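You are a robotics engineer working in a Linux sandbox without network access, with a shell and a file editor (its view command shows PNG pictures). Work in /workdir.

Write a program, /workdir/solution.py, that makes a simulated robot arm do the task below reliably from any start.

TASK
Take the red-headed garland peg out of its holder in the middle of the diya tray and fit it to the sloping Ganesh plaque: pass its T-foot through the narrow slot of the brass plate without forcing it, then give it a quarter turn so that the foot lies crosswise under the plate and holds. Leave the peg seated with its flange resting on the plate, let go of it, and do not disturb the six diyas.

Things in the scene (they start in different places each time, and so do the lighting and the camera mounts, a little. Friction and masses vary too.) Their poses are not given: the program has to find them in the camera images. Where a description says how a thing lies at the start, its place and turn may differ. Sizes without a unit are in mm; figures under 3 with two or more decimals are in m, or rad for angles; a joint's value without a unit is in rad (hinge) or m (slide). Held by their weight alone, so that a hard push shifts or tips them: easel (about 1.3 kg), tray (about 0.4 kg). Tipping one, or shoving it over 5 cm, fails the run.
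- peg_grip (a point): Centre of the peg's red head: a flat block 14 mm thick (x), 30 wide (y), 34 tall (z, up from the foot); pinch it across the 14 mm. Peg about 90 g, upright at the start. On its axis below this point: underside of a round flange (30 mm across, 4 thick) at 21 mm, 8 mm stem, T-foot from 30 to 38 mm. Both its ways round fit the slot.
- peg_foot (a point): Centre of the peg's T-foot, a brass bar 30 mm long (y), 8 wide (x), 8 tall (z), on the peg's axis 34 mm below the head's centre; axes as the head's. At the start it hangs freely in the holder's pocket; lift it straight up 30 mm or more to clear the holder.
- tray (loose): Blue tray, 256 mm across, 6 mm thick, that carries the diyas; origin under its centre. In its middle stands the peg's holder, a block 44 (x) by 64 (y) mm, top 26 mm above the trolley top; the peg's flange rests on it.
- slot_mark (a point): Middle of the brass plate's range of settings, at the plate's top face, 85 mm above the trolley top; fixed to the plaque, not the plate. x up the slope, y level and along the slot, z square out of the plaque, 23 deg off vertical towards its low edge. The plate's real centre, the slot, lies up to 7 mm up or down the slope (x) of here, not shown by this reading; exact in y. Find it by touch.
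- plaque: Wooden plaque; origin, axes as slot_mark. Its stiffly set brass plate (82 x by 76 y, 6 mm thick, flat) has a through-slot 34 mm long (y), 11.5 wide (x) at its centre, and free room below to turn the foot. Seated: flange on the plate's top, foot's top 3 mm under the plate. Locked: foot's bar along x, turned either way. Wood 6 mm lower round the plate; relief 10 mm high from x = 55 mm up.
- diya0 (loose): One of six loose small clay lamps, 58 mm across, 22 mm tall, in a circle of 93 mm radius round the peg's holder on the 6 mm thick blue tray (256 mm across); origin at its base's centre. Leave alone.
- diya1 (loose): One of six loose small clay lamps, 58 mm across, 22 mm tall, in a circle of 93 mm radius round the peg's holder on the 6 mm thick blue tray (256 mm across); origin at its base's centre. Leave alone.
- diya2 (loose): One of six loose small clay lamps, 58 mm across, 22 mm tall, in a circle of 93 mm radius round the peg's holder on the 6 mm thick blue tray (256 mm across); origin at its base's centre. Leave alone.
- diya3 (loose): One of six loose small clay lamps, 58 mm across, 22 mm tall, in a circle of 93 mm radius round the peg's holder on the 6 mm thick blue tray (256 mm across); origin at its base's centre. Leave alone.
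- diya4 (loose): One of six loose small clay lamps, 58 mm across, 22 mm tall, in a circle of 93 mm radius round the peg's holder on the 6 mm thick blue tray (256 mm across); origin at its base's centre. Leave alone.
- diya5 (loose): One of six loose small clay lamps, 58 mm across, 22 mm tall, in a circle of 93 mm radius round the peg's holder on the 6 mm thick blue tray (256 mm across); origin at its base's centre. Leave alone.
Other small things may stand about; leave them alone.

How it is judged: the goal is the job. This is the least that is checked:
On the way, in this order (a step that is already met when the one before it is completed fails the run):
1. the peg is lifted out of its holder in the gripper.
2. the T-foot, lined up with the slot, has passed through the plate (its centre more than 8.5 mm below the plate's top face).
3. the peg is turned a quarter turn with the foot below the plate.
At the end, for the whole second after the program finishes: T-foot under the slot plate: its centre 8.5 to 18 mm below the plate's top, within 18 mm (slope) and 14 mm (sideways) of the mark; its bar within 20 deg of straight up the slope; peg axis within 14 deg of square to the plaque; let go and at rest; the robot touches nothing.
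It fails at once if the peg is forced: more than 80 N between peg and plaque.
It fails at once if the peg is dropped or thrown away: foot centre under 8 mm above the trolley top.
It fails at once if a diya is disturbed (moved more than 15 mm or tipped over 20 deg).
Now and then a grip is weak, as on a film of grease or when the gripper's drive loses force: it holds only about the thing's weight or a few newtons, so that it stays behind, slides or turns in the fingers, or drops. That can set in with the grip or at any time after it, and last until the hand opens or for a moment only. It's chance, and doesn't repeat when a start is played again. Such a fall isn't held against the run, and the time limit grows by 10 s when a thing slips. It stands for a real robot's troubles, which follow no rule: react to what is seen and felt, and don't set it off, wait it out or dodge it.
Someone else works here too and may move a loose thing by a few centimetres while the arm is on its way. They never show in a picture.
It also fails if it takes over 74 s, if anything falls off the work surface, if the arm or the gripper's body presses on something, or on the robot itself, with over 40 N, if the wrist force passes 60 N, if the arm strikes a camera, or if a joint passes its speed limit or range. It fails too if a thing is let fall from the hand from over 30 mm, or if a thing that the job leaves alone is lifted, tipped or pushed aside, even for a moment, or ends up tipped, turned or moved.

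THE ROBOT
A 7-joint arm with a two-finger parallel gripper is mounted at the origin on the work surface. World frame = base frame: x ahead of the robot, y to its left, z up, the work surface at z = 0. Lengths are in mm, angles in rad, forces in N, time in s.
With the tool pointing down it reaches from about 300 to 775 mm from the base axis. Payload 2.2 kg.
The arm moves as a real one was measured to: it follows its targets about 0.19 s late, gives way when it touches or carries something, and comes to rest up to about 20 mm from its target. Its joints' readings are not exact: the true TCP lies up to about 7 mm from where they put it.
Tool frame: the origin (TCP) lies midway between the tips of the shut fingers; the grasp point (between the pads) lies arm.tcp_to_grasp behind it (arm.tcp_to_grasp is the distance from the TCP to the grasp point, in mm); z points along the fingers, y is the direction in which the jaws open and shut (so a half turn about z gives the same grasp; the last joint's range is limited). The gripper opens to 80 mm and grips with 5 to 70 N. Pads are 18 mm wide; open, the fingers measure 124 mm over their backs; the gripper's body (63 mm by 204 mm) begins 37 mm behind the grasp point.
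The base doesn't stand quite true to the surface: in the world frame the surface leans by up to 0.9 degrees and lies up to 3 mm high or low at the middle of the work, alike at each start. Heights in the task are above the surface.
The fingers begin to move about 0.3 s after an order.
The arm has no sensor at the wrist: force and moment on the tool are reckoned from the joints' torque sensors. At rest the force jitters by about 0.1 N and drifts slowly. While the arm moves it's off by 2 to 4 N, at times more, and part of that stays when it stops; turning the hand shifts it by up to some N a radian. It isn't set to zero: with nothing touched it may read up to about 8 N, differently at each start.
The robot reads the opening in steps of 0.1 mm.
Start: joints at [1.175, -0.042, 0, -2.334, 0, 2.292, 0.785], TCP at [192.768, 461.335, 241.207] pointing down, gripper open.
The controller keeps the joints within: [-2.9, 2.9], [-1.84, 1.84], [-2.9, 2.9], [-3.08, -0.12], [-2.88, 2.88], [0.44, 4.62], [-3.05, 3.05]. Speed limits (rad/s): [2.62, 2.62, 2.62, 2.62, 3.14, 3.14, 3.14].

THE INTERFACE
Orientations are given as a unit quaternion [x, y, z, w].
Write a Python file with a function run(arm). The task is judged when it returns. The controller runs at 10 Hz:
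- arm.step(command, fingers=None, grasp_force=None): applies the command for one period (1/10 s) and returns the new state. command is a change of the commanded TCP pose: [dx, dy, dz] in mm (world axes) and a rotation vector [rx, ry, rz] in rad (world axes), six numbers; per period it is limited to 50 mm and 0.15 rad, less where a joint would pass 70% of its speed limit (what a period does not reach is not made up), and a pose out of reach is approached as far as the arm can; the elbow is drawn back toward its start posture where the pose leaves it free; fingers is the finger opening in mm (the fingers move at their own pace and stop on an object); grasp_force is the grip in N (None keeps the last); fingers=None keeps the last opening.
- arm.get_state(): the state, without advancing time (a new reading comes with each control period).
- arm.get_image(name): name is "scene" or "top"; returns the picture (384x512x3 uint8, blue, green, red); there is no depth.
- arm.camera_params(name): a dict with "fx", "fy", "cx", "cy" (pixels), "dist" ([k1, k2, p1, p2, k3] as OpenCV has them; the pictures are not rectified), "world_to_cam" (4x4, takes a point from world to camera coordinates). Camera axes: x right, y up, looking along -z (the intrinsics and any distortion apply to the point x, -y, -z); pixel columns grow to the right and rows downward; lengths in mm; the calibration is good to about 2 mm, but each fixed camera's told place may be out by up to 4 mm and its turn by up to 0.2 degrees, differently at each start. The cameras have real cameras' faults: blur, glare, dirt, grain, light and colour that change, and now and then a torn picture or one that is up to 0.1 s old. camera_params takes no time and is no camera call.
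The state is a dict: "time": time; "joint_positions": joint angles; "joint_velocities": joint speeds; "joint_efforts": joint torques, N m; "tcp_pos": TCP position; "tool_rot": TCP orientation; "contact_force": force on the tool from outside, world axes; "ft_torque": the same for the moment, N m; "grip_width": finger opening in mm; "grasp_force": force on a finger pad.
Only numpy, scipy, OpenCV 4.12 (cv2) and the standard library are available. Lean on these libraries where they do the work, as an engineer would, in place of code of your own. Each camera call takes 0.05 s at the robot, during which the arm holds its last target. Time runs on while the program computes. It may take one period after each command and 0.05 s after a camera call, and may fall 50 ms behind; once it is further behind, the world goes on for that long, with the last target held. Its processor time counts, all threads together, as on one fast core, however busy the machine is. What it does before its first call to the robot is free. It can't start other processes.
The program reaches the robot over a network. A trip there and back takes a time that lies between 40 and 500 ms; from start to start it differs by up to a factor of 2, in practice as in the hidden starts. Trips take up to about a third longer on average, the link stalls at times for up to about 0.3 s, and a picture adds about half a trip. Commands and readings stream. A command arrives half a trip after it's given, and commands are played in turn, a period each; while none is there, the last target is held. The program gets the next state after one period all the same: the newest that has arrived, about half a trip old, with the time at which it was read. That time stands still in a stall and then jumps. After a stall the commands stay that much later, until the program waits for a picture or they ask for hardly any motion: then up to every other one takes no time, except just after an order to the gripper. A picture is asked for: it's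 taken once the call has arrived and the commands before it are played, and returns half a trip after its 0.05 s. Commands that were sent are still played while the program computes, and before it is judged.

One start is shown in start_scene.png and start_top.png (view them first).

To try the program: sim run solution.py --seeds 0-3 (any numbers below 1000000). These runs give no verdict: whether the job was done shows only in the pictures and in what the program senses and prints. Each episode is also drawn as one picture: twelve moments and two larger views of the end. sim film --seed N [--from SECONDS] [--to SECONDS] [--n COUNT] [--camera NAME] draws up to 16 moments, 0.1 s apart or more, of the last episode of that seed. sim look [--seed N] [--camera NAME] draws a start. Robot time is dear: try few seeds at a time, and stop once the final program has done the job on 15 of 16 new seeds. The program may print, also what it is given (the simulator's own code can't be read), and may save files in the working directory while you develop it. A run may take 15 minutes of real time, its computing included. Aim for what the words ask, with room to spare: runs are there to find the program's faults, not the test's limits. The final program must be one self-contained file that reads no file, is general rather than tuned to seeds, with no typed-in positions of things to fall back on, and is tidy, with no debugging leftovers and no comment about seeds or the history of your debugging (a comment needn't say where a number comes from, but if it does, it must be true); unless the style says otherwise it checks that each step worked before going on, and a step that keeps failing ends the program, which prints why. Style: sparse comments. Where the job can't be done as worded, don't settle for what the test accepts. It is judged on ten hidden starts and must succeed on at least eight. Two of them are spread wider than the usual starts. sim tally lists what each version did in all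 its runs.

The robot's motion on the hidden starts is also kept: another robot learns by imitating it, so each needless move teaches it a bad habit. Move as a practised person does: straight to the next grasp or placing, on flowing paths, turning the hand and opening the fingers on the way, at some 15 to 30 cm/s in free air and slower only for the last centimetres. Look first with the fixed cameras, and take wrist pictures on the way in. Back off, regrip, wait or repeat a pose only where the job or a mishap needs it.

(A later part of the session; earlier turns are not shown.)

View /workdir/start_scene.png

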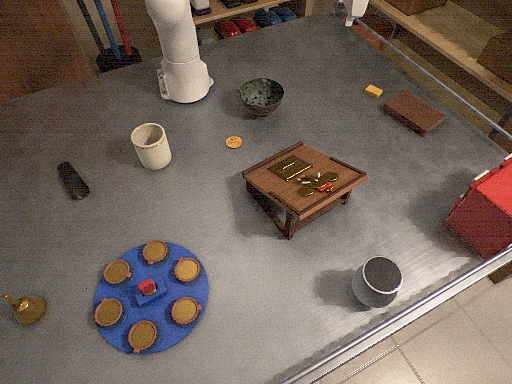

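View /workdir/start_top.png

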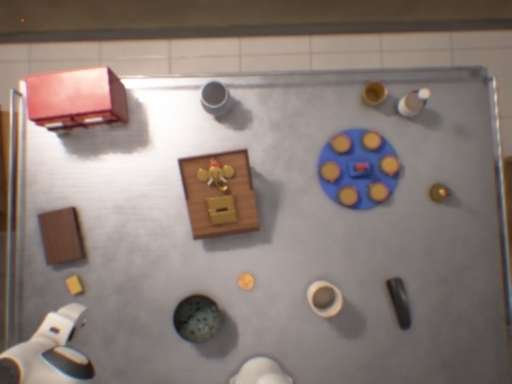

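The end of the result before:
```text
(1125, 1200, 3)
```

```bash
cd /workdir && sim run solution.py --seeds 204-209 | grep -v printed:
```

```text
seed 204: ran (18.47 s, 0.23 s of it while the program computed)
  peaks (forces smoothed over 0.04 s; joint_speed as a share of its limit): {'wrist_N': 10.29, 'joint_speed': 0.36}
    The peg is seated and locked.
seed 205: ran (18.17 s, 0.27 s of it while the program computed)
  peaks (forces smoothed over 0.04 s; joint_speed as a share of its limit): {'wrist_N': 12.29, 'joint_speed': 0.48}; upsets: ['easel was moved 21 mm at 8.0 s']
    The peg is seated and locked.
seed 206: ran (17.88 s, 0.26 s of it while the program computed)
  peaks (forces smoothed over 0.04 s; joint_speed as a share of its limit): {'wrist_N': 10.97, 'joint_speed': 0.35}; upsets: ['easel was moved 22 mm at 8.6 s']
    The peg is seated and locked.
seed 207: ran (20.66 s, 0.23 s of it while the program computed)
  peaks (forces smoothed over 0.04 s; joint_speed as a share of its limit): {'wrist_N': 12.25, 'joint_speed': 0.42}; upsets: ['easel was moved 16 mm at 1.8 s']
    Weak grip: gripping again.
    Weak grip: gripping again.
    The peg is seated and locked.
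seed 208: ran (19.42 s, 0.18 s of it while the program computed)
  peaks (forces smoothed over 0.04 s; joint_speed as a share of its limit): {'wrist_N': 10.92, 'joint_speed': 0.41}
    The peg is seated and locked.
seed 209: ran (18.57 s, 0.23 s of it while the program computed)
  peaks (forces smoothed over 0.04 s; joint_speed as a share of its limit): {'wrist_N': 13.99, 'joint_speed': 0.49}
    The peg is seated and locked.
seed 204 drawn, picture: /workdir/pics/film_63_204.png
seed 205 drawn, picture: /workdir/pics/film_63_205.png
seed 206 drawn, picture: /workdir/pics/film_63_206.png
seed 207 drawn, picture: /workdir/pics/film_63_207.png
seed 208 drawn, picture: /workdir/pics/film_63_208.png
seed 209 drawn, picture: /workdir/pics/film_63_209.png
6 run
```

```bash
cd /workdir && sim run solution.py --seeds 210-215 | grep -v printed:; sim film --seed 207 --from 4 --to 19 --n 16 --camera scene
```

```text
seed 210: ran (17.72 s, 0.3 s of it while the program computed)
  peaks (forces smoothed over 0.04 s; joint_speed as a share of its limit): {'wrist_N': 12.25, 'joint_speed': 0.68}; upsets: ['easel was moved 23 mm at 6.8 s']
    The peg is seated and locked.
seed 211: ran (18.46 s, 0.33 s of it while the program computed)
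  peaks (forces smoothed over 0.04 s; joint_speed as a share of its limit): {'wrist_N': 11.75, 'joint_speed': 0.32}; upsets: ['easel was moved 22 mm at 7.4 s']
    The peg is seated and locked.
seed 212: ran (17.72 s, 0.24 s of it while the program computed)
  peaks (forces smoothed over 0.04 s; joint_speed as a share of its limit): {'wrist_N': 12.02, 'joint_speed': 0.43}
    The peg is seated and locked.
seed 213: ran (3.28 s, 0.82 s of it while the program computed)
  peaks (forces smoothed over 0.04 s; joint_speed as a share of its limit): {'wrist_N': 0.03, 'joint_speed': 0.0}
    Stopped: the peg is neither in its holder nor in the slot.
seed 214: ran (19.26 s, 0.31 s of it while the program computed)
  peaks (forces smoothed over 0.04 s; joint_speed as a share of its limit): {'wrist_N': 10.82, 'joint_speed': 0.31}; upsets: ['easel was moved 24 mm at 7.4 s']
    The peg is seated and locked.
seed 215: ran (29.51 s, 0.31 s of it while the program computed)
  peaks (forces smoothed over 0.04 s; joint_speed as a share of its limit): {'wrist_N': 10.16, 'joint_speed': 0.33}; upsets: ['easel was moved 25 mm at 9.9 s']
    Weak grip: gripping again.
    The foot did not go in.
    Stopped: the peg is stuck in the slot.
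seed 210 drawn, picture: /workdir/pics/film_69_210.png
seed 211 drawn, picture: /workdir/pics/film_69_211.png
seed 212 drawn, picture: /workdir/pics/film_69_212.png
seed 214 drawn, picture: /workdir/pics/film_69_214.png
seed 215 drawn, picture: /workdir/pics/film_69_215.png
6 run
picture: /workdir/pics/part_1_207.png
```

View /workdir/pics/film_69_215.png

```bash
cd /workdir && cat vision.py motion.py task.py dbg.py > dev.py; sim run dev.py --seeds 213,215 | grep -v printed:; cat pl.py
```

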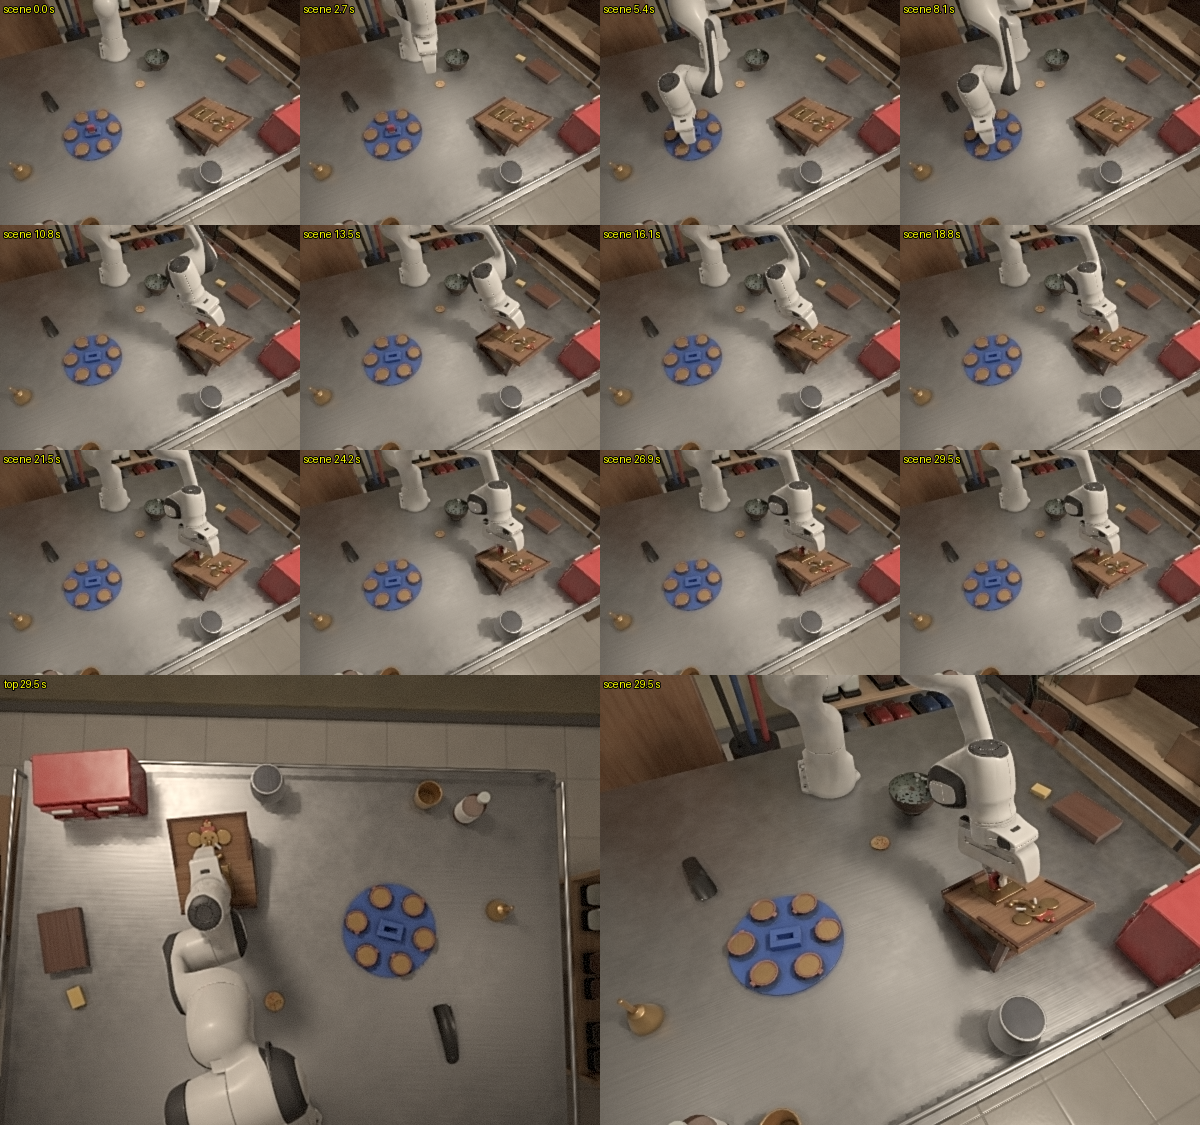

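```text
seed 213: stopped at 2.16 s: the program stopped with an error, or used up its computing time (2.16 s, 0.84 s of it while the program computed)
  peaks (forces smoothed over 0.04 s; joint_speed as a share of its limit): {'wrist_N': 0.03, 'joint_speed': 0.0}
    Traceback (most recent call last):
      File "/workdir/dev.py", line 927, in run
        print('vmax',(np.abs([l['joint_velocities'] for l in _D['log']]).max(0)/([2.62]*4+[3.14]*3)).round(2),'F',np.linalg.norm([l['contact_force'] for l in _D['log']],axis=1).max().round(1))
                      ~~~~~~~~~~~~~~~~~~~~~~~~~~~~~~~~~~~~~~~~~~~~~~~~~~~~~~^^^
    ValueError: zero-size array to reduction operation maximum which has no identity
    head 2 138.09 59 [-15.3 -12.3 -18.9 -19.8]
    head 1 34.92 77 [-16.  -12.2]
    head 1 96.42 57 [-19.2 -20.1]
    head 2 128.23 -91 [  6.    3.1 -21.8   2.9]
    head 1 43.12 110 [6.1 3.2]
    head 1 71.8 88 [-21.    3.2]
    head 2 137.85 59 [-22.9 -14.7 -19.1 -22.4]
    head 1 34.79 77 [-22.9 -15.4]
    head 1 96.39 56 [-19.1 -21.7]
    head 2 23.13 -90 [  4.8   2.3 -22.   -7.7]
    head 1 43.07 110 [4.9 1.9]
    head 1 12.83 -91 [-21.8  -7.4]
    head 2 138.18 58 [-23.  -17.1 -19.3 -22.7]
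    head 1 34.8 78 [-22.6 -17.1]
    head 1 96.15 58 [-19.6 -23.2]
    head 2 69.37 -91 [  5.7   3.6 -21.7  -1.4]
    head 1 43.11 111 [6.4 4.1]
    head 1 38.64 -91 [-21.3  -1.4]
    head 2 138.17 58 [-21.8 -16.8 -20.3 -19.6]
    head 1 34.83 77 [-21.2 -16.9]
    head 1 96.08 57 [-20.4 -20. ]
    head 2 129.55 -90 [  6.5   2.6 -21.1  -3.2]
    head 1 43.12 -69 [6.3 2.5]
    head 1 73.4 -91 [-21.   -3.1]
    Stopped: the peg is neither in its holder nor in the slot.
    END [0. 0. 0.]
    track 0.93 [ 0.3 -0.  -0. ] 0.0
seed 215: ran (20.35 s, 0.43 s of it while the program computed)
  peaks (forces smoothed over 0.04 s; joint_speed as a share of its limit): {'wrist_N': 9.88, 'joint_speed': 0.33}; upsets: ['easel was moved 25 mm at 8.0 s']
    head 2 0.06 -17 [-3.2 -3.4 -1.3  1.8]
    track 0.77 [0. 0. 0.] 0.0
    grasp err [-0.9  3.2  0.1] 5.9
    track 0.78 [-15.6  18.9   0. ] 0.0
    track 0.76 [-15.6  18.9   0. ] 0.0
      touch_down True 10.5 [13.7 -5.   2.3] 2.3 -1.0 13.7 60
      slide_to_slot True 11.9 [-1.6 -3.  -0.1] 2.1 -1.0 13.9 27
      slide_through True 12.7 [ -6.3 -17.7  -8.6] 2.1 -1.0 13.9 27
      straighten True 14.7 [-6.5 -2.4 -4.4] 2.1 -1.0 13.9 27
      turn True 16.8 [-5.5 -1.5 -5. ] 2.1 -1.0 13.9 27
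    head 1 0.02 86 [-7.7 -8.6]
    The peg is seated and locked.
    END [-15.6  18.9   0. ]
    track 0.75 [-19.2  18.    0. ] 0.0
    track 0.92 [0.5 0.3 0. ] 0.0
    vmax [0.3  0.33 0.28 0.21 0.24 0.15 0.33] F 12.7
    id 34857 S [626. 209.  88.] P [ 493. -272.   54.]
seed 215 drawn, picture: /workdir/pics/film_71_215.png
2 run
import pickle,sys,numpy as np
from scipy.spatial.transform import Rotation as Ro
np.set_printoptions(linewidth=200,formatter={'float':lambda x:f'{x:.1f}'})
d=pickle.load(open(f'data/r{sys.argv[1]}.pkl','rb'));t0,t1=float(sys.argv[2]),float(sys.argv[3]);k=int(sys.argv[4]) if len(sys.argv)>4 else 1
for l in d['log'][::k]:
    if not t0<=l['time']<=t1:continue
    A,S=(d['A'],d['S']) if np.linalg.norm(l['gp']-d['S'])<np.linalg.norm(l['gp']-d['P']) else (np.eye(3),d['P'])
    print(f"{l['time']:.2f} {l['tag']} g",(l['gp']-S)@A,'e',(l['tcp_pos']-l['gp'])@A,'c',(l['cp']-l['gp'])@A,'r',np.degrees((Ro.from_quat(l['tool_rot'])*Ro.from_matrix(l['gR']).inv()).as_rotvec())@A,'F',l['contact_force']@A,'w',l['w'],f"d{l['depth']:.1f} {l['grip_width']:.1f} {l['grasp_force']:.0f}")
```

```bash
cd /workdir && python3 pl.py 34857 5 6.6; python3 pl.py 34857 10.2 18.5; echo; python3 pl.py 26906 8 10 | cut -c1-14,100-; python3 - <<'E'
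import pickle,glob,os,numpy as np
for f in sorted(glob.glob('data/r*.pkl'),key=os.path.getmtime):
    try:L=pickle.load(open(f,'rb'))['log']
    except Exception: continue
    try:
        o=[];p=None
        for l in L:
            if l['grip_width']<16:
                k=(round(l['grasp_force']/4)*4,round(l['grip_width'],1))
                if k!=p:o.append(f"{l['time']:.1f}{l['tag'][:4]}:{k[0]}/{k[1]}")
                p=k
        print(f[5:-4],' '.join(o)[:260])
    except Exception as e: pass
E
sim look --seed 213 --camera top;  sim look --seed 213 --camera scene
```

```text
5.07 grip g [0.0 0.0 -5.8] e [-0.4 2.5 0.5] c [6.1 -4.1 -2.4] r [0.0 0.2 -0.5] F [-0.4 0.3 3.2] w None d0.0 56.1 0
5.17 grip g [0.0 0.0 -5.8] e [0.0 2.2 -1.8] c [6.4 -4.0 -1.5] r [0.1 0.1 -0.4] F [-0.9 -0.2 2.4] w None d0.0 56.1 0
5.27 grip g [0.0 0.0 -5.8] e [0.3 1.7 -2.7] c [6.6 -4.0 -0.6] r [0.2 -0.0 -0.3] F [-0.7 -0.5 2.3] w None d0.0 56.1 0
5.37 grip g [0.0 0.0 -5.8] e [0.8 0.8 -2.7] c [6.8 -4.0 0.1] r [0.2 -0.1 -0.2] F [-0.3 -0.2 1.4] w None d0.0 54.3 0
5.47 grip g [0.0 0.0 -5.8] e [1.3 0.1 -2.7] c [7.0 -4.0 0.9] r [0.2 -0.2 0.1] F [-0.9 -0.3 2.2] w None d0.0 46.0 0
5.57 grip g [0.0 0.0 -5.8] e [1.8 -0.5 -2.8] c [7.1 -4.0 1.6] r [0.2 -0.3 0.3] F [-1.7 0.0 1.7] w None d0.0 36.2 0
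5.67 grip g [0.0 0.0 -5.8] e [2.2 -0.9 -2.9] c [7.3 -4.0 2.3] r [0.2 -0.3 0.5] F [-1.6 0.4 0.5] w None d0.0 26.1 0
5.77 grip g [0.0 0.0 -5.8] e [2.5 -1.2 -3.1] c [7.5 -4.1 3.0] r [0.2 -0.4 0.6] F [-1.5 0.3 0.6] w None d0.0 16.2 0
5.87 grip g [0.0 0.0 -5.8] e [3.0 -1.5 -3.1] c [7.6 -4.1 3.8] r [0.1 -0.4 0.7] F [-2.4 0.1 1.7] w None d0.0 13.7 60
5.97 lift g [0.0 0.0 -1.7] e [3.5 -1.8 -7.3] c [2.4 -1.1 1.6] r [0.1 -0.4 0.7] F [-3.0 -0.9 1.3] w None d0.0 13.7 60
6.07 lift g [-0.0 0.0 5.8] e [3.7 -1.9 -14.7] c [-5.8 2.5 -2.7] r [0.1 -0.4 0.6] F [-2.6 -0.7 0.4] w None d0.0 13.7 60
6.17 lift g [0.0 0.0 16.7] e [3.6 -2.0 -25.6] c [-7.5 0.4 -2.1] r [0.1 -0.3 0.6] F [-2.3 -1.5 -0.6] w None d0.0 13.7 60
6.27 lift g [-0.0 0.0 30.9] e [1.8 -1.7 -39.2] c [-7.2 0.7 -1.5] r [0.2 0.1 0.5] F [-1.1 -1.5 -1.6] w None d0.0 13.7 60
6.37 lift g [0.0 0.0 48.5] e [-0.0 -2.3 -52.2] c [-6.1 2.8 -1.3] r [0.2 0.6 0.4] F [-0.4 -1.3 -3.4] w None d0.0 13.7 60
6.47 lift g [-0.0 0.0 69.5] e [0.2 -3.0 -62.4] c [-6.1 2.8 -1.1] r [0.2 0.7 0.3] F [-2.0 -0.8 -4.0] w None d0.0 13.7 60
6.56 lift g [0.1 0.3 93.8] e [1.7 -2.9 -71.8] c [-6.1 2.8 -1.1] r [0.1 0.9 0.2] F [-2.0 -0.3 -2.5] w None d0.0 13.7 60
10.24 h_down g [14.1 2.4 34.8] e [-1.3 0.4 0.1] c [5.6 -2.3 -2.5] r [0.0 0.6 0.3] F [-2.5 1.7 0.9] w [12.5 -3.6 2.7] d1.0 13.7 60
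10.34 h_down g [12.8 2.4 33.2] e [0.5 -0.7 1.5] c [5.6 -2.4 -2.6] r [-0.0 0.5 0.4] F [-3.4 2.1 2.6] w [13.1 -4.8 2.5] d1.0 13.7 60
10.44 h_down g [11.5 2.4 31.6] e [2.2 -1.1 3.0] c [4.7 -2.2 -3.0] r [-0.0 0.4 0.4] F [-4.1 1.8 4.0] w [13.5 -5.1 2.5] d1.0 13.7 60
10.54 h_down g [10.2 2.4 30.0] e [3.6 -1.0 4.5] c [2.8 -2.0 -3.6] r [0.0 0.3 0.4] F [-4.2 1.8 5.5] w [13.7 -5.0 2.3] d1.0 13.7 60
10.64 o_slot g [8.9 2.4 34.5] e [5.0 -1.0 -0.1] c [-5.9 -1.6 -8.4] r [0.1 0.2 0.4] F [-5.0 1.5 8.2] w [13.9 -4.9 2.2] d1.4 13.7 60
10.74 o_slot g [7.6 2.4 34.4] e [5.9 -0.9 -0.0] c [-7.9 -1.3 -8.8] r [0.1 0.2 0.5] F [-1.9 1.3 7.5] w [13.5 -4.9 2.2] d1.3 13.7 60
10.84 o_slot g [6.3 2.4 34.4] e [6.0 -0.8 -0.2] c [-7.2 -1.2 -8.0] r [0.1 0.2 0.5] F [-0.8 -0.5 11.3] w [12.3 -4.7 1.9] d1.1 13.7 60
10.94 o_slot g [5.0 2.4 34.1] e [6.4 -0.5 -0.0] c [-6.5 -1.0 -7.4] r [0.1 0.1 0.4] F [0.7 -1.5 12.5] w [11.4 -4.5 1.9] d0.8 13.7 60
11.04 o_slot g [3.7 2.4 34.1] e [7.0 -0.4 0.0] c [-4.9 -0.8 -5.9] r [0.1 0.0 0.4] F [0.2 -1.3 12.6] w [10.8 -4.3 1.9] d0.1 13.7 60
11.13 o_slot g [2.4 2.4 34.1] e [7.7 -0.2 0.1] c [-3.2 -0.6 -4.2] r [0.1 -0.1 0.4] F [0.7 -1.4 12.5] w [10.2 -4.1 1.9] d-0.7 13.7 60
11.24 o_slot g [1.1 2.4 34.1] e [8.3 -0.1 0.1] c [-1.5 -0.4 -2.6] r [0.1 -0.1 0.4] F [1.0 -1.8 10.7] w [9.5 -4.0 2.0] d-1.4 13.7 60
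11.34 o_slot g [-0.2 2.4 34.1] e [9.0 0.1 0.2] c [0.0 -0.3 -1.2] r [0.1 -0.2 0.3] F [0.8 -2.3 9.8] w [9.0 -3.8 2.1] d-2.1 13.7 60
11.44 o_slot g [-1.5 2.4 34.1] e [9.7 0.3 0.3] c [1.3 -0.2 -0.0] r [0.1 -0.3 0.3] F [0.2 -2.7 8.5] w [8.5 -3.7 2.1] d-2.5 13.7 60
11.54 o_slot g [-2.8 2.4 34.1] e [10.2 0.5 0.2] c [2.2 -0.2 0.9] r [0.1 -0.3 0.3] F [0.6 -1.5 7.5] w [7.7 -3.5 2.1] d-2.9 13.7 60
11.64 o_slot g [-4.1 2.4 34.1] e [10.8 0.7 0.3] c [2.8 -0.2 1.5] r [0.1 -0.4 0.3] F [0.6 -1.8 7.2] w [7.0 -3.3 2.2] d-3.0 13.7 60
11.74 o_slot g [-5.4 2.4 34.1] e [9.8 1.0 -0.3] c [3.2 -0.3 2.0] r [0.1 -0.2 0.3] F [-0.5 -0.9 3.0] w [4.6 -2.9 1.6] d-3.0 13.9 28
11.84 o_slot g [-6.7 2.4 33.8] e [8.2 1.2 -0.7] c [2.4 -0.5 1.3] r [0.1 -0.1 0.3] F [0.3 -1.7 2.1] w [1.6 -2.7 0.8] d-2.7 13.9 27
11.94 o_slot g [-8.0 2.4 33.0] e [6.4 1.0 -0.9] c [-0.3 -0.7 -1.3] r [0.1 0.1 0.4] F [-1.2 -1.1 1.0] w [-1.6 -3.0 -0.1] d-1.8 13.9 27
12.04 hrough g [-2.1 1.9 32.1] e [-0.9 0.8 -0.3] c [-2.1 -4.2 -4.8] r [0.0 0.1 0.4] F [0.8 0.8 0.8] w [-3.0 -3.6 -0.4] d0.0 13.9 27
12.14 hrough g [-2.1 0.4 31.8] e [-1.1 2.0 -0.2] c [-3.9 -4.6 -6.7] r [0.0 0.1 0.4] F [2.2 0.9 1.4] w [-3.2 -4.0 -0.7] d1.3 13.9 27
12.24 hrough g [-2.1 -1.1 31.5] e [-1.1 2.0 -0.6] c [-5.6 -5.0 -8.4] r [-0.1 0.1 0.2] F [2.9 2.4 1.7] w [-3.2 -5.6 -1.3] d2.6 13.9 27
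12.34 hrough g [-2.1 -2.6 30.9] e [-1.1 1.1 -0.9] c [-6.3 -5.4 -9.3] r [-0.3 0.1 0.1] F [2.4 1.8 2.4] w [-3.3 -8.0 -2.2] d3.8 13.9 27
12.44 hrough g [-2.1 -4.1 30.0] e [-1.9 -0.1 -1.5] c [-4.9 -5.6 -8.7] r [-0.4 0.3 -0.1] F [1.4 1.8 3.9] w [-4.1 -10.8 -3.6] d4.0 13.9 27
12.54 hrough g [-2.1 -5.6 28.6] e [-3.3 -1.3 -2.1] c [-2.7 -5.7 -7.9] r [-0.5 0.5 -0.1] F [2.8 1.7 2.3] w [-5.6 -13.6 -5.7] d4.0 13.9 27
12.64 hrough g [-2.1 -7.1 26.5] e [-4.0 -2.3 -1.7] c [0.3 -5.9 -6.8] r [-0.5 0.6 -0.2] F [2.5 1.1 2.1] w [-6.4 -16.0 -7.3] d4.0 13.9 27
12.74 hrough g [-2.1 -8.6 24.9] e [-3.9 -2.5 -1.3] c [2.7 -6.0 -6.0] r [-0.5 0.6 -0.1] F [0.3 2.5 2.7] w [-6.3 -17.7 -8.6] d4.0 13.9 27
12.84 ighten g [-5.8 -11.2 23.5] e [-0.0 -1.1 -1.3] c [0.5 -2.7 -7.3] r [-0.2 0.6 -0.1] F [-0.7 2.3 3.3] w [-6.0 -9.1 10.5] d3.5 13.9 27
12.94 ighten g [-5.8 -10.7 22.3] e [-0.2 -3.0 -1.6] c [0.6 -2.6 -6.9] r [0.6 0.6 -0.0] F [-0.1 1.4 2.6] w [-6.1 -10.5 9.0] d3.5 13.9 27
13.04 ighten g [-5.8 -10.0 20.8] e [-0.3 -4.8 -1.6] c [1.4 -2.5 -5.4] r [1.8 0.5 -0.0] F [0.0 -0.2 4.6] w [-6.2 -11.6 7.4] d3.5 13.9 27
13.14 ighten g [-5.8 -9.1 19.4] e [-0.1 -5.3 -0.7] c [2.1 -2.1 -3.1] r [3.2 0.5 -0.0] F [-0.8 0.5 4.0] w [-6.1 -11.2 6.9] d3.5 13.9 27
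13.24 ighten g [-5.8 -8.2 18.9] e [-0.1 -6.1 -1.4] c [0.6 -1.6 -1.4] r [4.3 0.6 -0.0] F [-1.9 -0.0 4.6] w [-6.1 -11.3 5.7] d3.5 13.9 27
13.34 ighten g [-5.8 -7.4 17.8] e [-0.2 -6.3 -2.6] c [-2.1 -0.6 -2.3] r [4.8 0.5 -0.0] F [-1.0 -0.8 4.4] w [-6.2 -11.0 3.2] d3.5 13.9 27
13.44 ighten g [-5.8 -6.6 15.4] e [-0.5 -5.2 -2.9] c [-1.9 0.1 -2.2] r [5.0 0.5 0.0] F [1.5 -1.2 3.4] w [-6.4 -9.5 0.5] d3.5 13.9 27
13.54 ighten g [-5.8 -6.1 12.7] e [-0.5 -3.8 -2.1] c [-0.4 0.6 -1.9] r [4.9 0.4 0.1] F [-0.1 -2.5 5.2] w [-6.4 -8.0 -1.5] d3.5 13.9 27
13.54 ighten g [-5.8 -5.8 10.7] e [-0.5 -4.1 -0.1] c [0.5 1.2 -2.1] r [6.5 0.4 0.1] F [-0.1 -2.5 5.2] w [-6.4 -8.0 -1.5] d3.5 13.9 27
13.54 ighten g [-5.8 -5.5 10.7] e [-0.5 -4.4 -0.1] c [0.1 1.6 -1.4] r [7.9 0.4 0.1] F [-0.1 -2.5 5.2] w [-6.4 -8.0 -1.5] d3.5 13.9 27
13.84 ighten g [-5.8 -5.3 10.7] e [-0.4 1.0 -1.9] c [-0.9 2.1 -1.8] r [4.3 0.3 0.0] F [1.1 -1.2 2.3] w [-6.3 -3.3 -3.4] d3.5 13.9 27
13.94 ighten g [-5.8 -5.2 8.8] e [-0.2 1.5 0.1] c [-1.1 2.2 -4.6] r [4.2 0.3 0.1] F [-1.2 -0.4 0.6] w [-6.1 -2.9 -3.3] d3.5 13.9 27
14.04 ighten g [-5.8 -5.2 8.8] e [0.1 -0.2 -0.0] c [-1.2 1.1 -4.6] r [3.2 0.2 0.1] F [-3.0 -0.2 1.2] w [-5.7 -4.8 -3.4] d3.5 13.9 27
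14.13 ighten g [-5.8 -5.2 8.8] e [0.1 -0.5 -0.3] c [-4.1 0.6 -6.7] r [2.1 0.2 0.1] F [-2.9 -1.4 2.6] w [-5.8 -5.3 -3.7] d4.8 13.9 27
14.24 ighten g [-5.8 -5.2 8.5] e [0.0 1.1 0.1] c [-4.8 2.1 -7.4] r [1.0 0.1 0.0] F [-2.0 -1.7 3.2] w [-5.8 -3.9 -3.6] d5.0 13.9 27
14.34 ighten g [-5.8 -5.2 8.5] e [-0.5 3.0 -0.3] c [-4.9 1.9 -7.3] r [0.5 0.1 0.0] F [0.5 -1.9 4.0] w [-6.4 -2.1 -4.0] d5.0 13.9 27
14.44 ighten g [-5.8 -5.2 8.2] e [-0.4 2.9 -0.0] c [-4.8 1.5 -7.6] r [0.3 0.1 -0.0] F [0.3 -1.1 3.4] w [-6.3 -2.2 -4.1] d5.0 13.9 27
14.54 ighten g [-5.8 -5.2 8.1] e [-0.5 2.7 -0.2] c [-4.7 1.2 -7.5] r [0.2 0.1 -0.1] F [1.3 -0.9 3.5] w [-6.4 -2.5 -4.3] d5.0 13.9 27
14.64 ighten g [-5.8 -5.2 7.9] e [-0.6 2.7 -0.1] c [-4.6 0.9 -7.6] r [0.2 0.2 -0.0] F [0.5 -1.6 4.3] w [-6.4 -2.5 -4.4] d5.0 13.9 27
14.74 ighten g [-5.8 -5.2 7.8] e [-0.6 2.8 -0.1] c [-4.4 0.6 -7.6] r [0.1 0.2 0.0] F [0.6 -2.2 4.7] w [-6.5 -2.4 -4.4] d5.0 13.9 27
14.84 turn g [-5.8 -5.2 7.8] e [-0.6 2.8 -0.1] c [0.1 0.8 -4.0] r [0.1 0.2 0.8] F [0.9 -2.1 4.6] w [-6.4 -2.4 -4.5] d2.5 13.9 27
14.94 turn g [-5.8 -5.1 7.7] e [-0.6 2.7 -0.1] c [0.1 0.6 -4.1] r [0.0 0.2 3.2] F [1.1 -1.5 4.2] w [-6.4 -2.4 -4.6] d2.5 13.9 27
15.04 turn g [-5.8 -5.0 7.6] e [-0.6 2.5 -0.1] c [0.2 -0.5 -4.4] r [-0.0 0.2 6.8] F [1.1 -0.9 3.8] w [-6.5 -2.5 -4.7] d2.5 13.9 27
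15.14 turn g [-5.8 -4.8 7.5] e [-0.6 2.2 -0.0] c [-0.1 -0.8 -5.2] r [-0.1 0.2 11.4] F [-0.1 -0.7 2.8] w [-6.4 -2.7 -4.7] d2.5 13.9 27
15.24 turn g [-5.8 -4.6 7.5] e [-0.5 2.0 0.0] c [-0.5 -1.0 -6.1] r [-0.1 0.2 16.4] F [-0.5 -0.1 2.1] w [-6.3 -2.7 -4.7] d2.5 13.9 27
15.34 turn g [-5.8 -4.4 7.5] e [-0.4 1.6 0.0] c [-0.8 -1.2 -6.9] r [-0.1 0.2 21.1] F [0.2 -1.7 2.5] w [-6.3 -2.8 -4.7] d2.5 13.9 27
15.44 turn g [-5.8 -4.2 7.5] e [-0.4 1.0 -0.0] c [-0.2 -1.3 -6.7] r [-0.1 0.2 25.4] F [0.9 -0.1 2.7] w [-6.2 -3.2 -4.7] d2.5 13.9 27
15.54 turn g [-5.8 -3.9 7.5] e [-0.3 -0.1 -0.1] c [0.3 -1.3 -6.5] r [-0.0 0.2 28.8] F [-0.1 0.3 2.6] w [-6.2 -4.1 -4.9] d2.5 13.9 27
15.64 turn g [-5.8 -3.7 7.3] e [-0.3 -1.2 -0.1] c [1.3 -1.0 -6.2] r [0.1 0.1 31.3] F [0.4 0.5 3.0] w [-6.1 -4.9 -4.9] d2.5 13.9 27
15.74 turn g [-5.8 -3.4 7.3] e [-0.2 -2.1 -0.0] c [2.5 -0.5 -5.8] r [0.1 0.1 33.0] F [1.2 0.2 2.9] w [-6.0 -5.5 -4.9] d2.5 13.9 27
15.84 turn g [-5.8 -3.2 7.3] e [-0.1 -2.8 -0.0] c [2.2 -0.1 -6.0] r [0.0 -0.0 33.8] F [1.1 -0.5 4.6] w [-5.9 -5.9 -4.9] d2.5 13.9 27
15.94 turn g [-5.8 -2.9 7.3] e [0.1 -3.1 0.0] c [1.4 0.3 -6.2] r [-0.0 -0.1 33.8] F [0.7 1.1 4.9] w [-5.7 -6.0 -4.9] d2.5 13.9 27
16.04 turn g [-5.8 -2.7 7.3] e [0.3 -3.0 0.0] c [1.0 0.9 -6.4] r [-0.1 -0.2 32.9] F [2.2 1.7 3.0] w [-5.5 -5.7 -4.9] d2.5 13.9 27
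16.14 turn g [-5.8 -2.5 7.3] e [0.4 -2.6 0.0] c [1.1 1.3 -6.3] r [-0.2 -0.3 31.2] F [0.4 -0.7 3.6] w [-5.3 -5.2 -4.9] d2.5 13.9 27
16.24 turn g [-5.8 -2.3 7.3] e [0.4 -2.2 -0.0] c [1.1 1.8 -6.3] r [-0.3 -0.3 28.6] F [2.1 -0.4 3.5] w [-5.4 -4.5 -5.0] d2.5 13.9 27
16.34 turn g [-5.8 -2.2 7.2] e [0.3 -1.5 -0.0] c [1.2 2.1 -6.2] r [-0.3 -0.3 25.2] F [1.1 -1.1 4.5] w [-5.5 -3.8 -5.0] d2.5 13.9 27
16.44 turn g [-5.8 -2.1 7.2] e [0.3 -1.1 -0.0] c [1.3 2.7 -6.1] r [-0.3 -0.2 21.0] F [1.7 -2.0 4.5] w [-5.5 -3.3 -5.0] d2.5 13.9 27
16.54 turn g [-5.8 -2.1 7.2] e [0.3 -0.6 -0.0] c [1.1 2.2 -6.1] r [-0.3 -0.2 15.9] F [1.9 -3.6 4.7] w [-5.5 -2.8 -5.0] d2.5 13.9 27
16.64 turn g [-5.8 -2.1 7.2] e [0.4 -0.1 0.0] c [1.2 2.9 -5.2] r [-0.3 -0.2 10.8] F [1.7 -2.5 4.5] w [-5.4 -2.3 -5.0] d2.5 13.9 27
16.74 turn g [-5.8 -2.1 7.2] e [0.4 0.3 -0.0] c [1.7 2.5 -4.0] r [-0.3 -0.2 6.7] F [1.5 -0.9 5.0] w [-5.4 -1.8 -5.0] d2.5 13.9 27
16.84 turn g [-5.8 -2.1 7.2] e [0.3 0.7 -0.0] c [2.2 2.1 -2.8] r [-0.3 -0.2 3.8] F [1.3 -2.3 3.5] w [-5.5 -1.5 -5.0] d2.5 13.9 27
16.94 open g [-5.8 -2.1 7.2] e [0.4 0.7 0.0] c [3.4 1.9 -1.2] r [-0.3 -0.2 2.1] F [1.8 -1.7 3.8] w [-5.4 -1.4 -5.0] d2.5 13.9 27
17.04 open g [-5.8 -2.1 7.2] e [0.3 0.7 0.0] c [3.6 1.8 -0.7] r [-0.3 -0.2 1.2] F [2.6 -1.0 4.1] w [-5.4 -1.4 -5.0] d2.5 13.9 27
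17.14 open g [-5.8 -2.1 7.2] e [0.5 0.9 0.0] c [3.7 1.7 -0.5] r [-0.3 -0.2 0.7] F [1.3 -2.5 4.5] w [-5.3 -1.2 -5.0] d2.5 13.9 27
17.24 open g [-5.8 -2.1 7.2] e [0.7 1.2 0.0] c [3.9 1.5 0.1] r [-0.4 -0.2 0.5] F [0.7 -2.4 5.7] w [-5.1 -0.9 -5.0] d2.5 13.9 27
17.34 open g [-5.8 -2.1 7.2] e [0.9 1.3 -0.1] c [4.2 1.3 0.8] r [-0.5 -0.2 0.5] F [0.2 -3.1 8.2] w [-4.9 -0.9 -5.1] d2.5 13.9 28
17.44 open g [-5.8 -2.1 7.2] e [1.2 1.6 -0.1] c [3.8 1.0 0.9] r [-0.6 -0.1 0.4] F [0.3 -1.2 6.5] w [-4.6 -0.7 -5.1] d2.5 15.0 3
17.54 open g [-5.8 -2.1 7.2] e [1.3 3.1 -0.1] c [2.6 0.7 0.5] r [-0.5 -0.1 0.5] F [1.0 -1.3 5.8] w [-4.5 0.9 -5.2] d2.5 23.1 3
17.64 open g [-5.8 -2.1 11.9] e [1.6 4.3 -4.8] c [3.9 0.6 2.5] r [-0.4 -0.1 0.5] F [0.5 -2.0 6.0] w [-4.3 2.1 -5.1] d2.5 32.8 3
17.74 open g [-5.8 -2.1 21.6] e [1.8 4.5 -14.5] c [2.6 -1.8 2.4] r [-0.4 -0.0 0.4] F [0.4 -1.6 6.0] w [-4.0 2.3 -5.1] d2.5 41.8 3
17.84 open g [-5.8 -2.1 36.4] e [2.3 4.1 -29.3] c [-0.9 0.7 1.5] r [-0.5 -0.1 0.4] F [-0.4 -2.1 6.2] w [-3.5 1.9 -5.1] d2.5 43.7 3
17.94 open g [-5.8 -2.1 54.6] e [2.7 3.7 -47.4] c [-1.3 0.6 1.5] r [-0.5 -0.0 0.4] F [-0.5 -2.2 3.7] w [-3.1 1.5 -5.0] d2.5 43.9 2
18.04 open g [-5.8 -2.1 68.9] e [3.4 2.5 -61.4] c [-1.7 0.5 1.5] r [-0.6 -0.1 0.3] F [0.5 -2.0 1.0] w [-2.4 0.3 -4.7] d2.5 43.9 0
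18.14 open g [-5.8 -2.1 79.4] e [4.6 0.8 -69.8] c [-2.1 0.4 1.5] r [-0.7 -0.2 0.3] F [1.7 -0.7 -0.3] w [-1.2 -1.4 -2.5] d2.5 43.9 0
18.24 open g [-5.8 -2.1 87.2] e [5.6 0.7 -70.6] c [-2.4 0.3 1.6] r [-0.7 -0.4 0.4] F [0.1 -2.0 -1.3] w [-0.2 -1.5 4.4] d2.5 43.9 0
18.34 open g [-5.8 -2.1 92.9] e [6.9 0.5 -63.8] c [-2.8 0.2 2.2] r [-0.6 -0.5 0.5] F [1.6 -1.1 -1.7] w [1.2 -1.8 17.0] d2.5 43.9 0
18.44 open g [-5.8 -2.1 97.2] e [8.6 0.1 -51.6] c [-3.4 0.1 4.0] r [-0.6 -0.5 0.5] F [1.6 -1.6 -1.4] w [2.9 -2.1 33.4] d2.5 43.9 0

8.06 near g [2 w [19.6 6.7 19.8] d1.0 13.9 25
8.16 near g [1 w [18.5 6.7 14.3] d1.0 13.9 25
8.26 h_down g ] w [17.2 6.6 9.5] d1.0 13.9 25
8.36 h_down g ] w [16.1 6.4 6.0] d1.0 13.9 25
8.46 h_down g 3] w [15.2 6.0 3.9] d1.0 13.9 25
8.56 h_down g 4] w [14.3 5.5 2.4] d1.0 13.9 25
8.66 h_down g ] w [13.5 5.0 1.3] d1.0 13.9 25
8.76 h_down g ] w [12.6 4.8 -0.1] d1.0 13.9 25
8.86 h_down g  w [11.6 4.7 -1.6] d1.0 13.9 25
8.96 h_down g  w [11.5 4.0 -2.0] d1.0 13.9 25
9.06 h_down g  w [11.1 3.4 -2.3] d1.0 13.9 25
9.16 o_slot g 1] w [10.5 2.9 -3.0] d1.2 13.7 60
9.26 o_slot g 5.4] w [10.1 2.3 -3.1] d1.2 13.7 60
9.36 o_slot g .0] w [8.5 1.5 -3.3] d0.9 13.7 60
9.46 o_slot g ] w [6.2 0.5 -3.6] d0.6 13.7 60
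9.56 o_slot g 6] w [4.5 -0.4 -3.7] d0.0 13.7 60
9.66 o_slot g .0] w [3.2 -0.9 -3.8] d-0.7 13.7 60
9.76 o_slot g -0.1] w [2.2 -1.3 -4.0] d-1.4 13.7 60
9.86 hrough g  w [-2.0 1.0 -7.0] d0.0 13.7 60
9.96 hrough g 9] w [-1.9 1.2 -7.0] d0.3 13.7 60
r56522 4.3grip:4/15.3 4.4grip:60/13.7 14.0open:0/15.9
r44487 6.2grip:60/13.7 16.1open:0/15.3
r55481 6.0grip:60/13.7
r65594 6.0grip:0/14.5 6.1grip:60/13.7 15.9open:24/13.9
r54986 4.8grip:56/13.9 15.6open:0/15.6
r36802 6.0grip:60/13.7 15.6open:28/13.9
r75489 5.3grip:60/13.7
r94325 4.6grip:0/15.3 4.7grip:60/13.7 15.9open:0/14.9
r97366 6.2grip:60/13.7
r61580 4.9grip:60/13.7 15.1open:4/14.0
r77766 4.8grip:60/13.7 17.0open:0/15.3
r72015 6.1grip:60/13.7
r45814 5.0grip:0/14.5 5.1grip:60/13.7
r26132 5.2grip:60/13.7 5.6lift:60/14.5 6.1lift:60/12.7 6.2lift:60/3.9 6.3clea:0/0.4 6.6clea:0/1.2 6.7clea:0/9.6 13.4grip:60/13.7 22.8open:0/14.5
r32742 6.7grip:60/13.7 7.6lift:4/14.0 12.4back:0/14.3 13.2back:60/13.7 24.0open:24/13.9
r50772 5.8grip:0/15.3 5.9grip:60/13.7 7.5lift:44/13.7 7.6lift:40/13.7 10.4h_do:60/13.7 15.3open:0/15.9 23.0grip:0/15.3 23.1grip:60/13.7 25.0open:0/15.5
r62378 5.4grip:60/13.7 12.4ight:4/14.0 15.2ight:60/13.7
r10213 5.2grip:0/14.5 5.3grip:60/13.7
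r1757 5.1grip:60/13.7 15.4open:24/13.9
r1565 5.8grip:60/13.7 9.3near:8/14.0 9.4near:60/13.7
r61957 5.1grip:60/13.7
r78987 5.8grip:60/13.7 15.3open:0/14.5
r31312 4.7grip:0/14.5 4.8grip:60/13.6 15.7open:0/14.5
r15324 4.2grip:0/14.5 4.3grip:60/13.7 14.6open:0/14.9
r8084 5.7grip:0/14.5 5.8grip:60/13.7
r46528 5.1grip:60/13.7 14.1open:0/14.9
r93897 6.0grip:60/13.7 16.1open:0/14.5
r26906 5.0grip:60/13.7 5.1lift:60/13.6 5.2lift:24/13.9 9.2o_sl:60/13.7 15.4open:0/14.2
r71191 6.6grip:0/14.5 6.7grip:60/13.7 7.9lift:12/13.9 8.0lift:60/13.7 23.6open:0/14.5
r34857 5.9grip:60/13.7 11.7o_sl:28/13.9 17.4open:4/15.0
picture: /workdir/pics/look_124.png
picture: /workdir/pics/look_125.png
```

View /workdir/pics/look_124.png

View /workdir/pics/look_125.png

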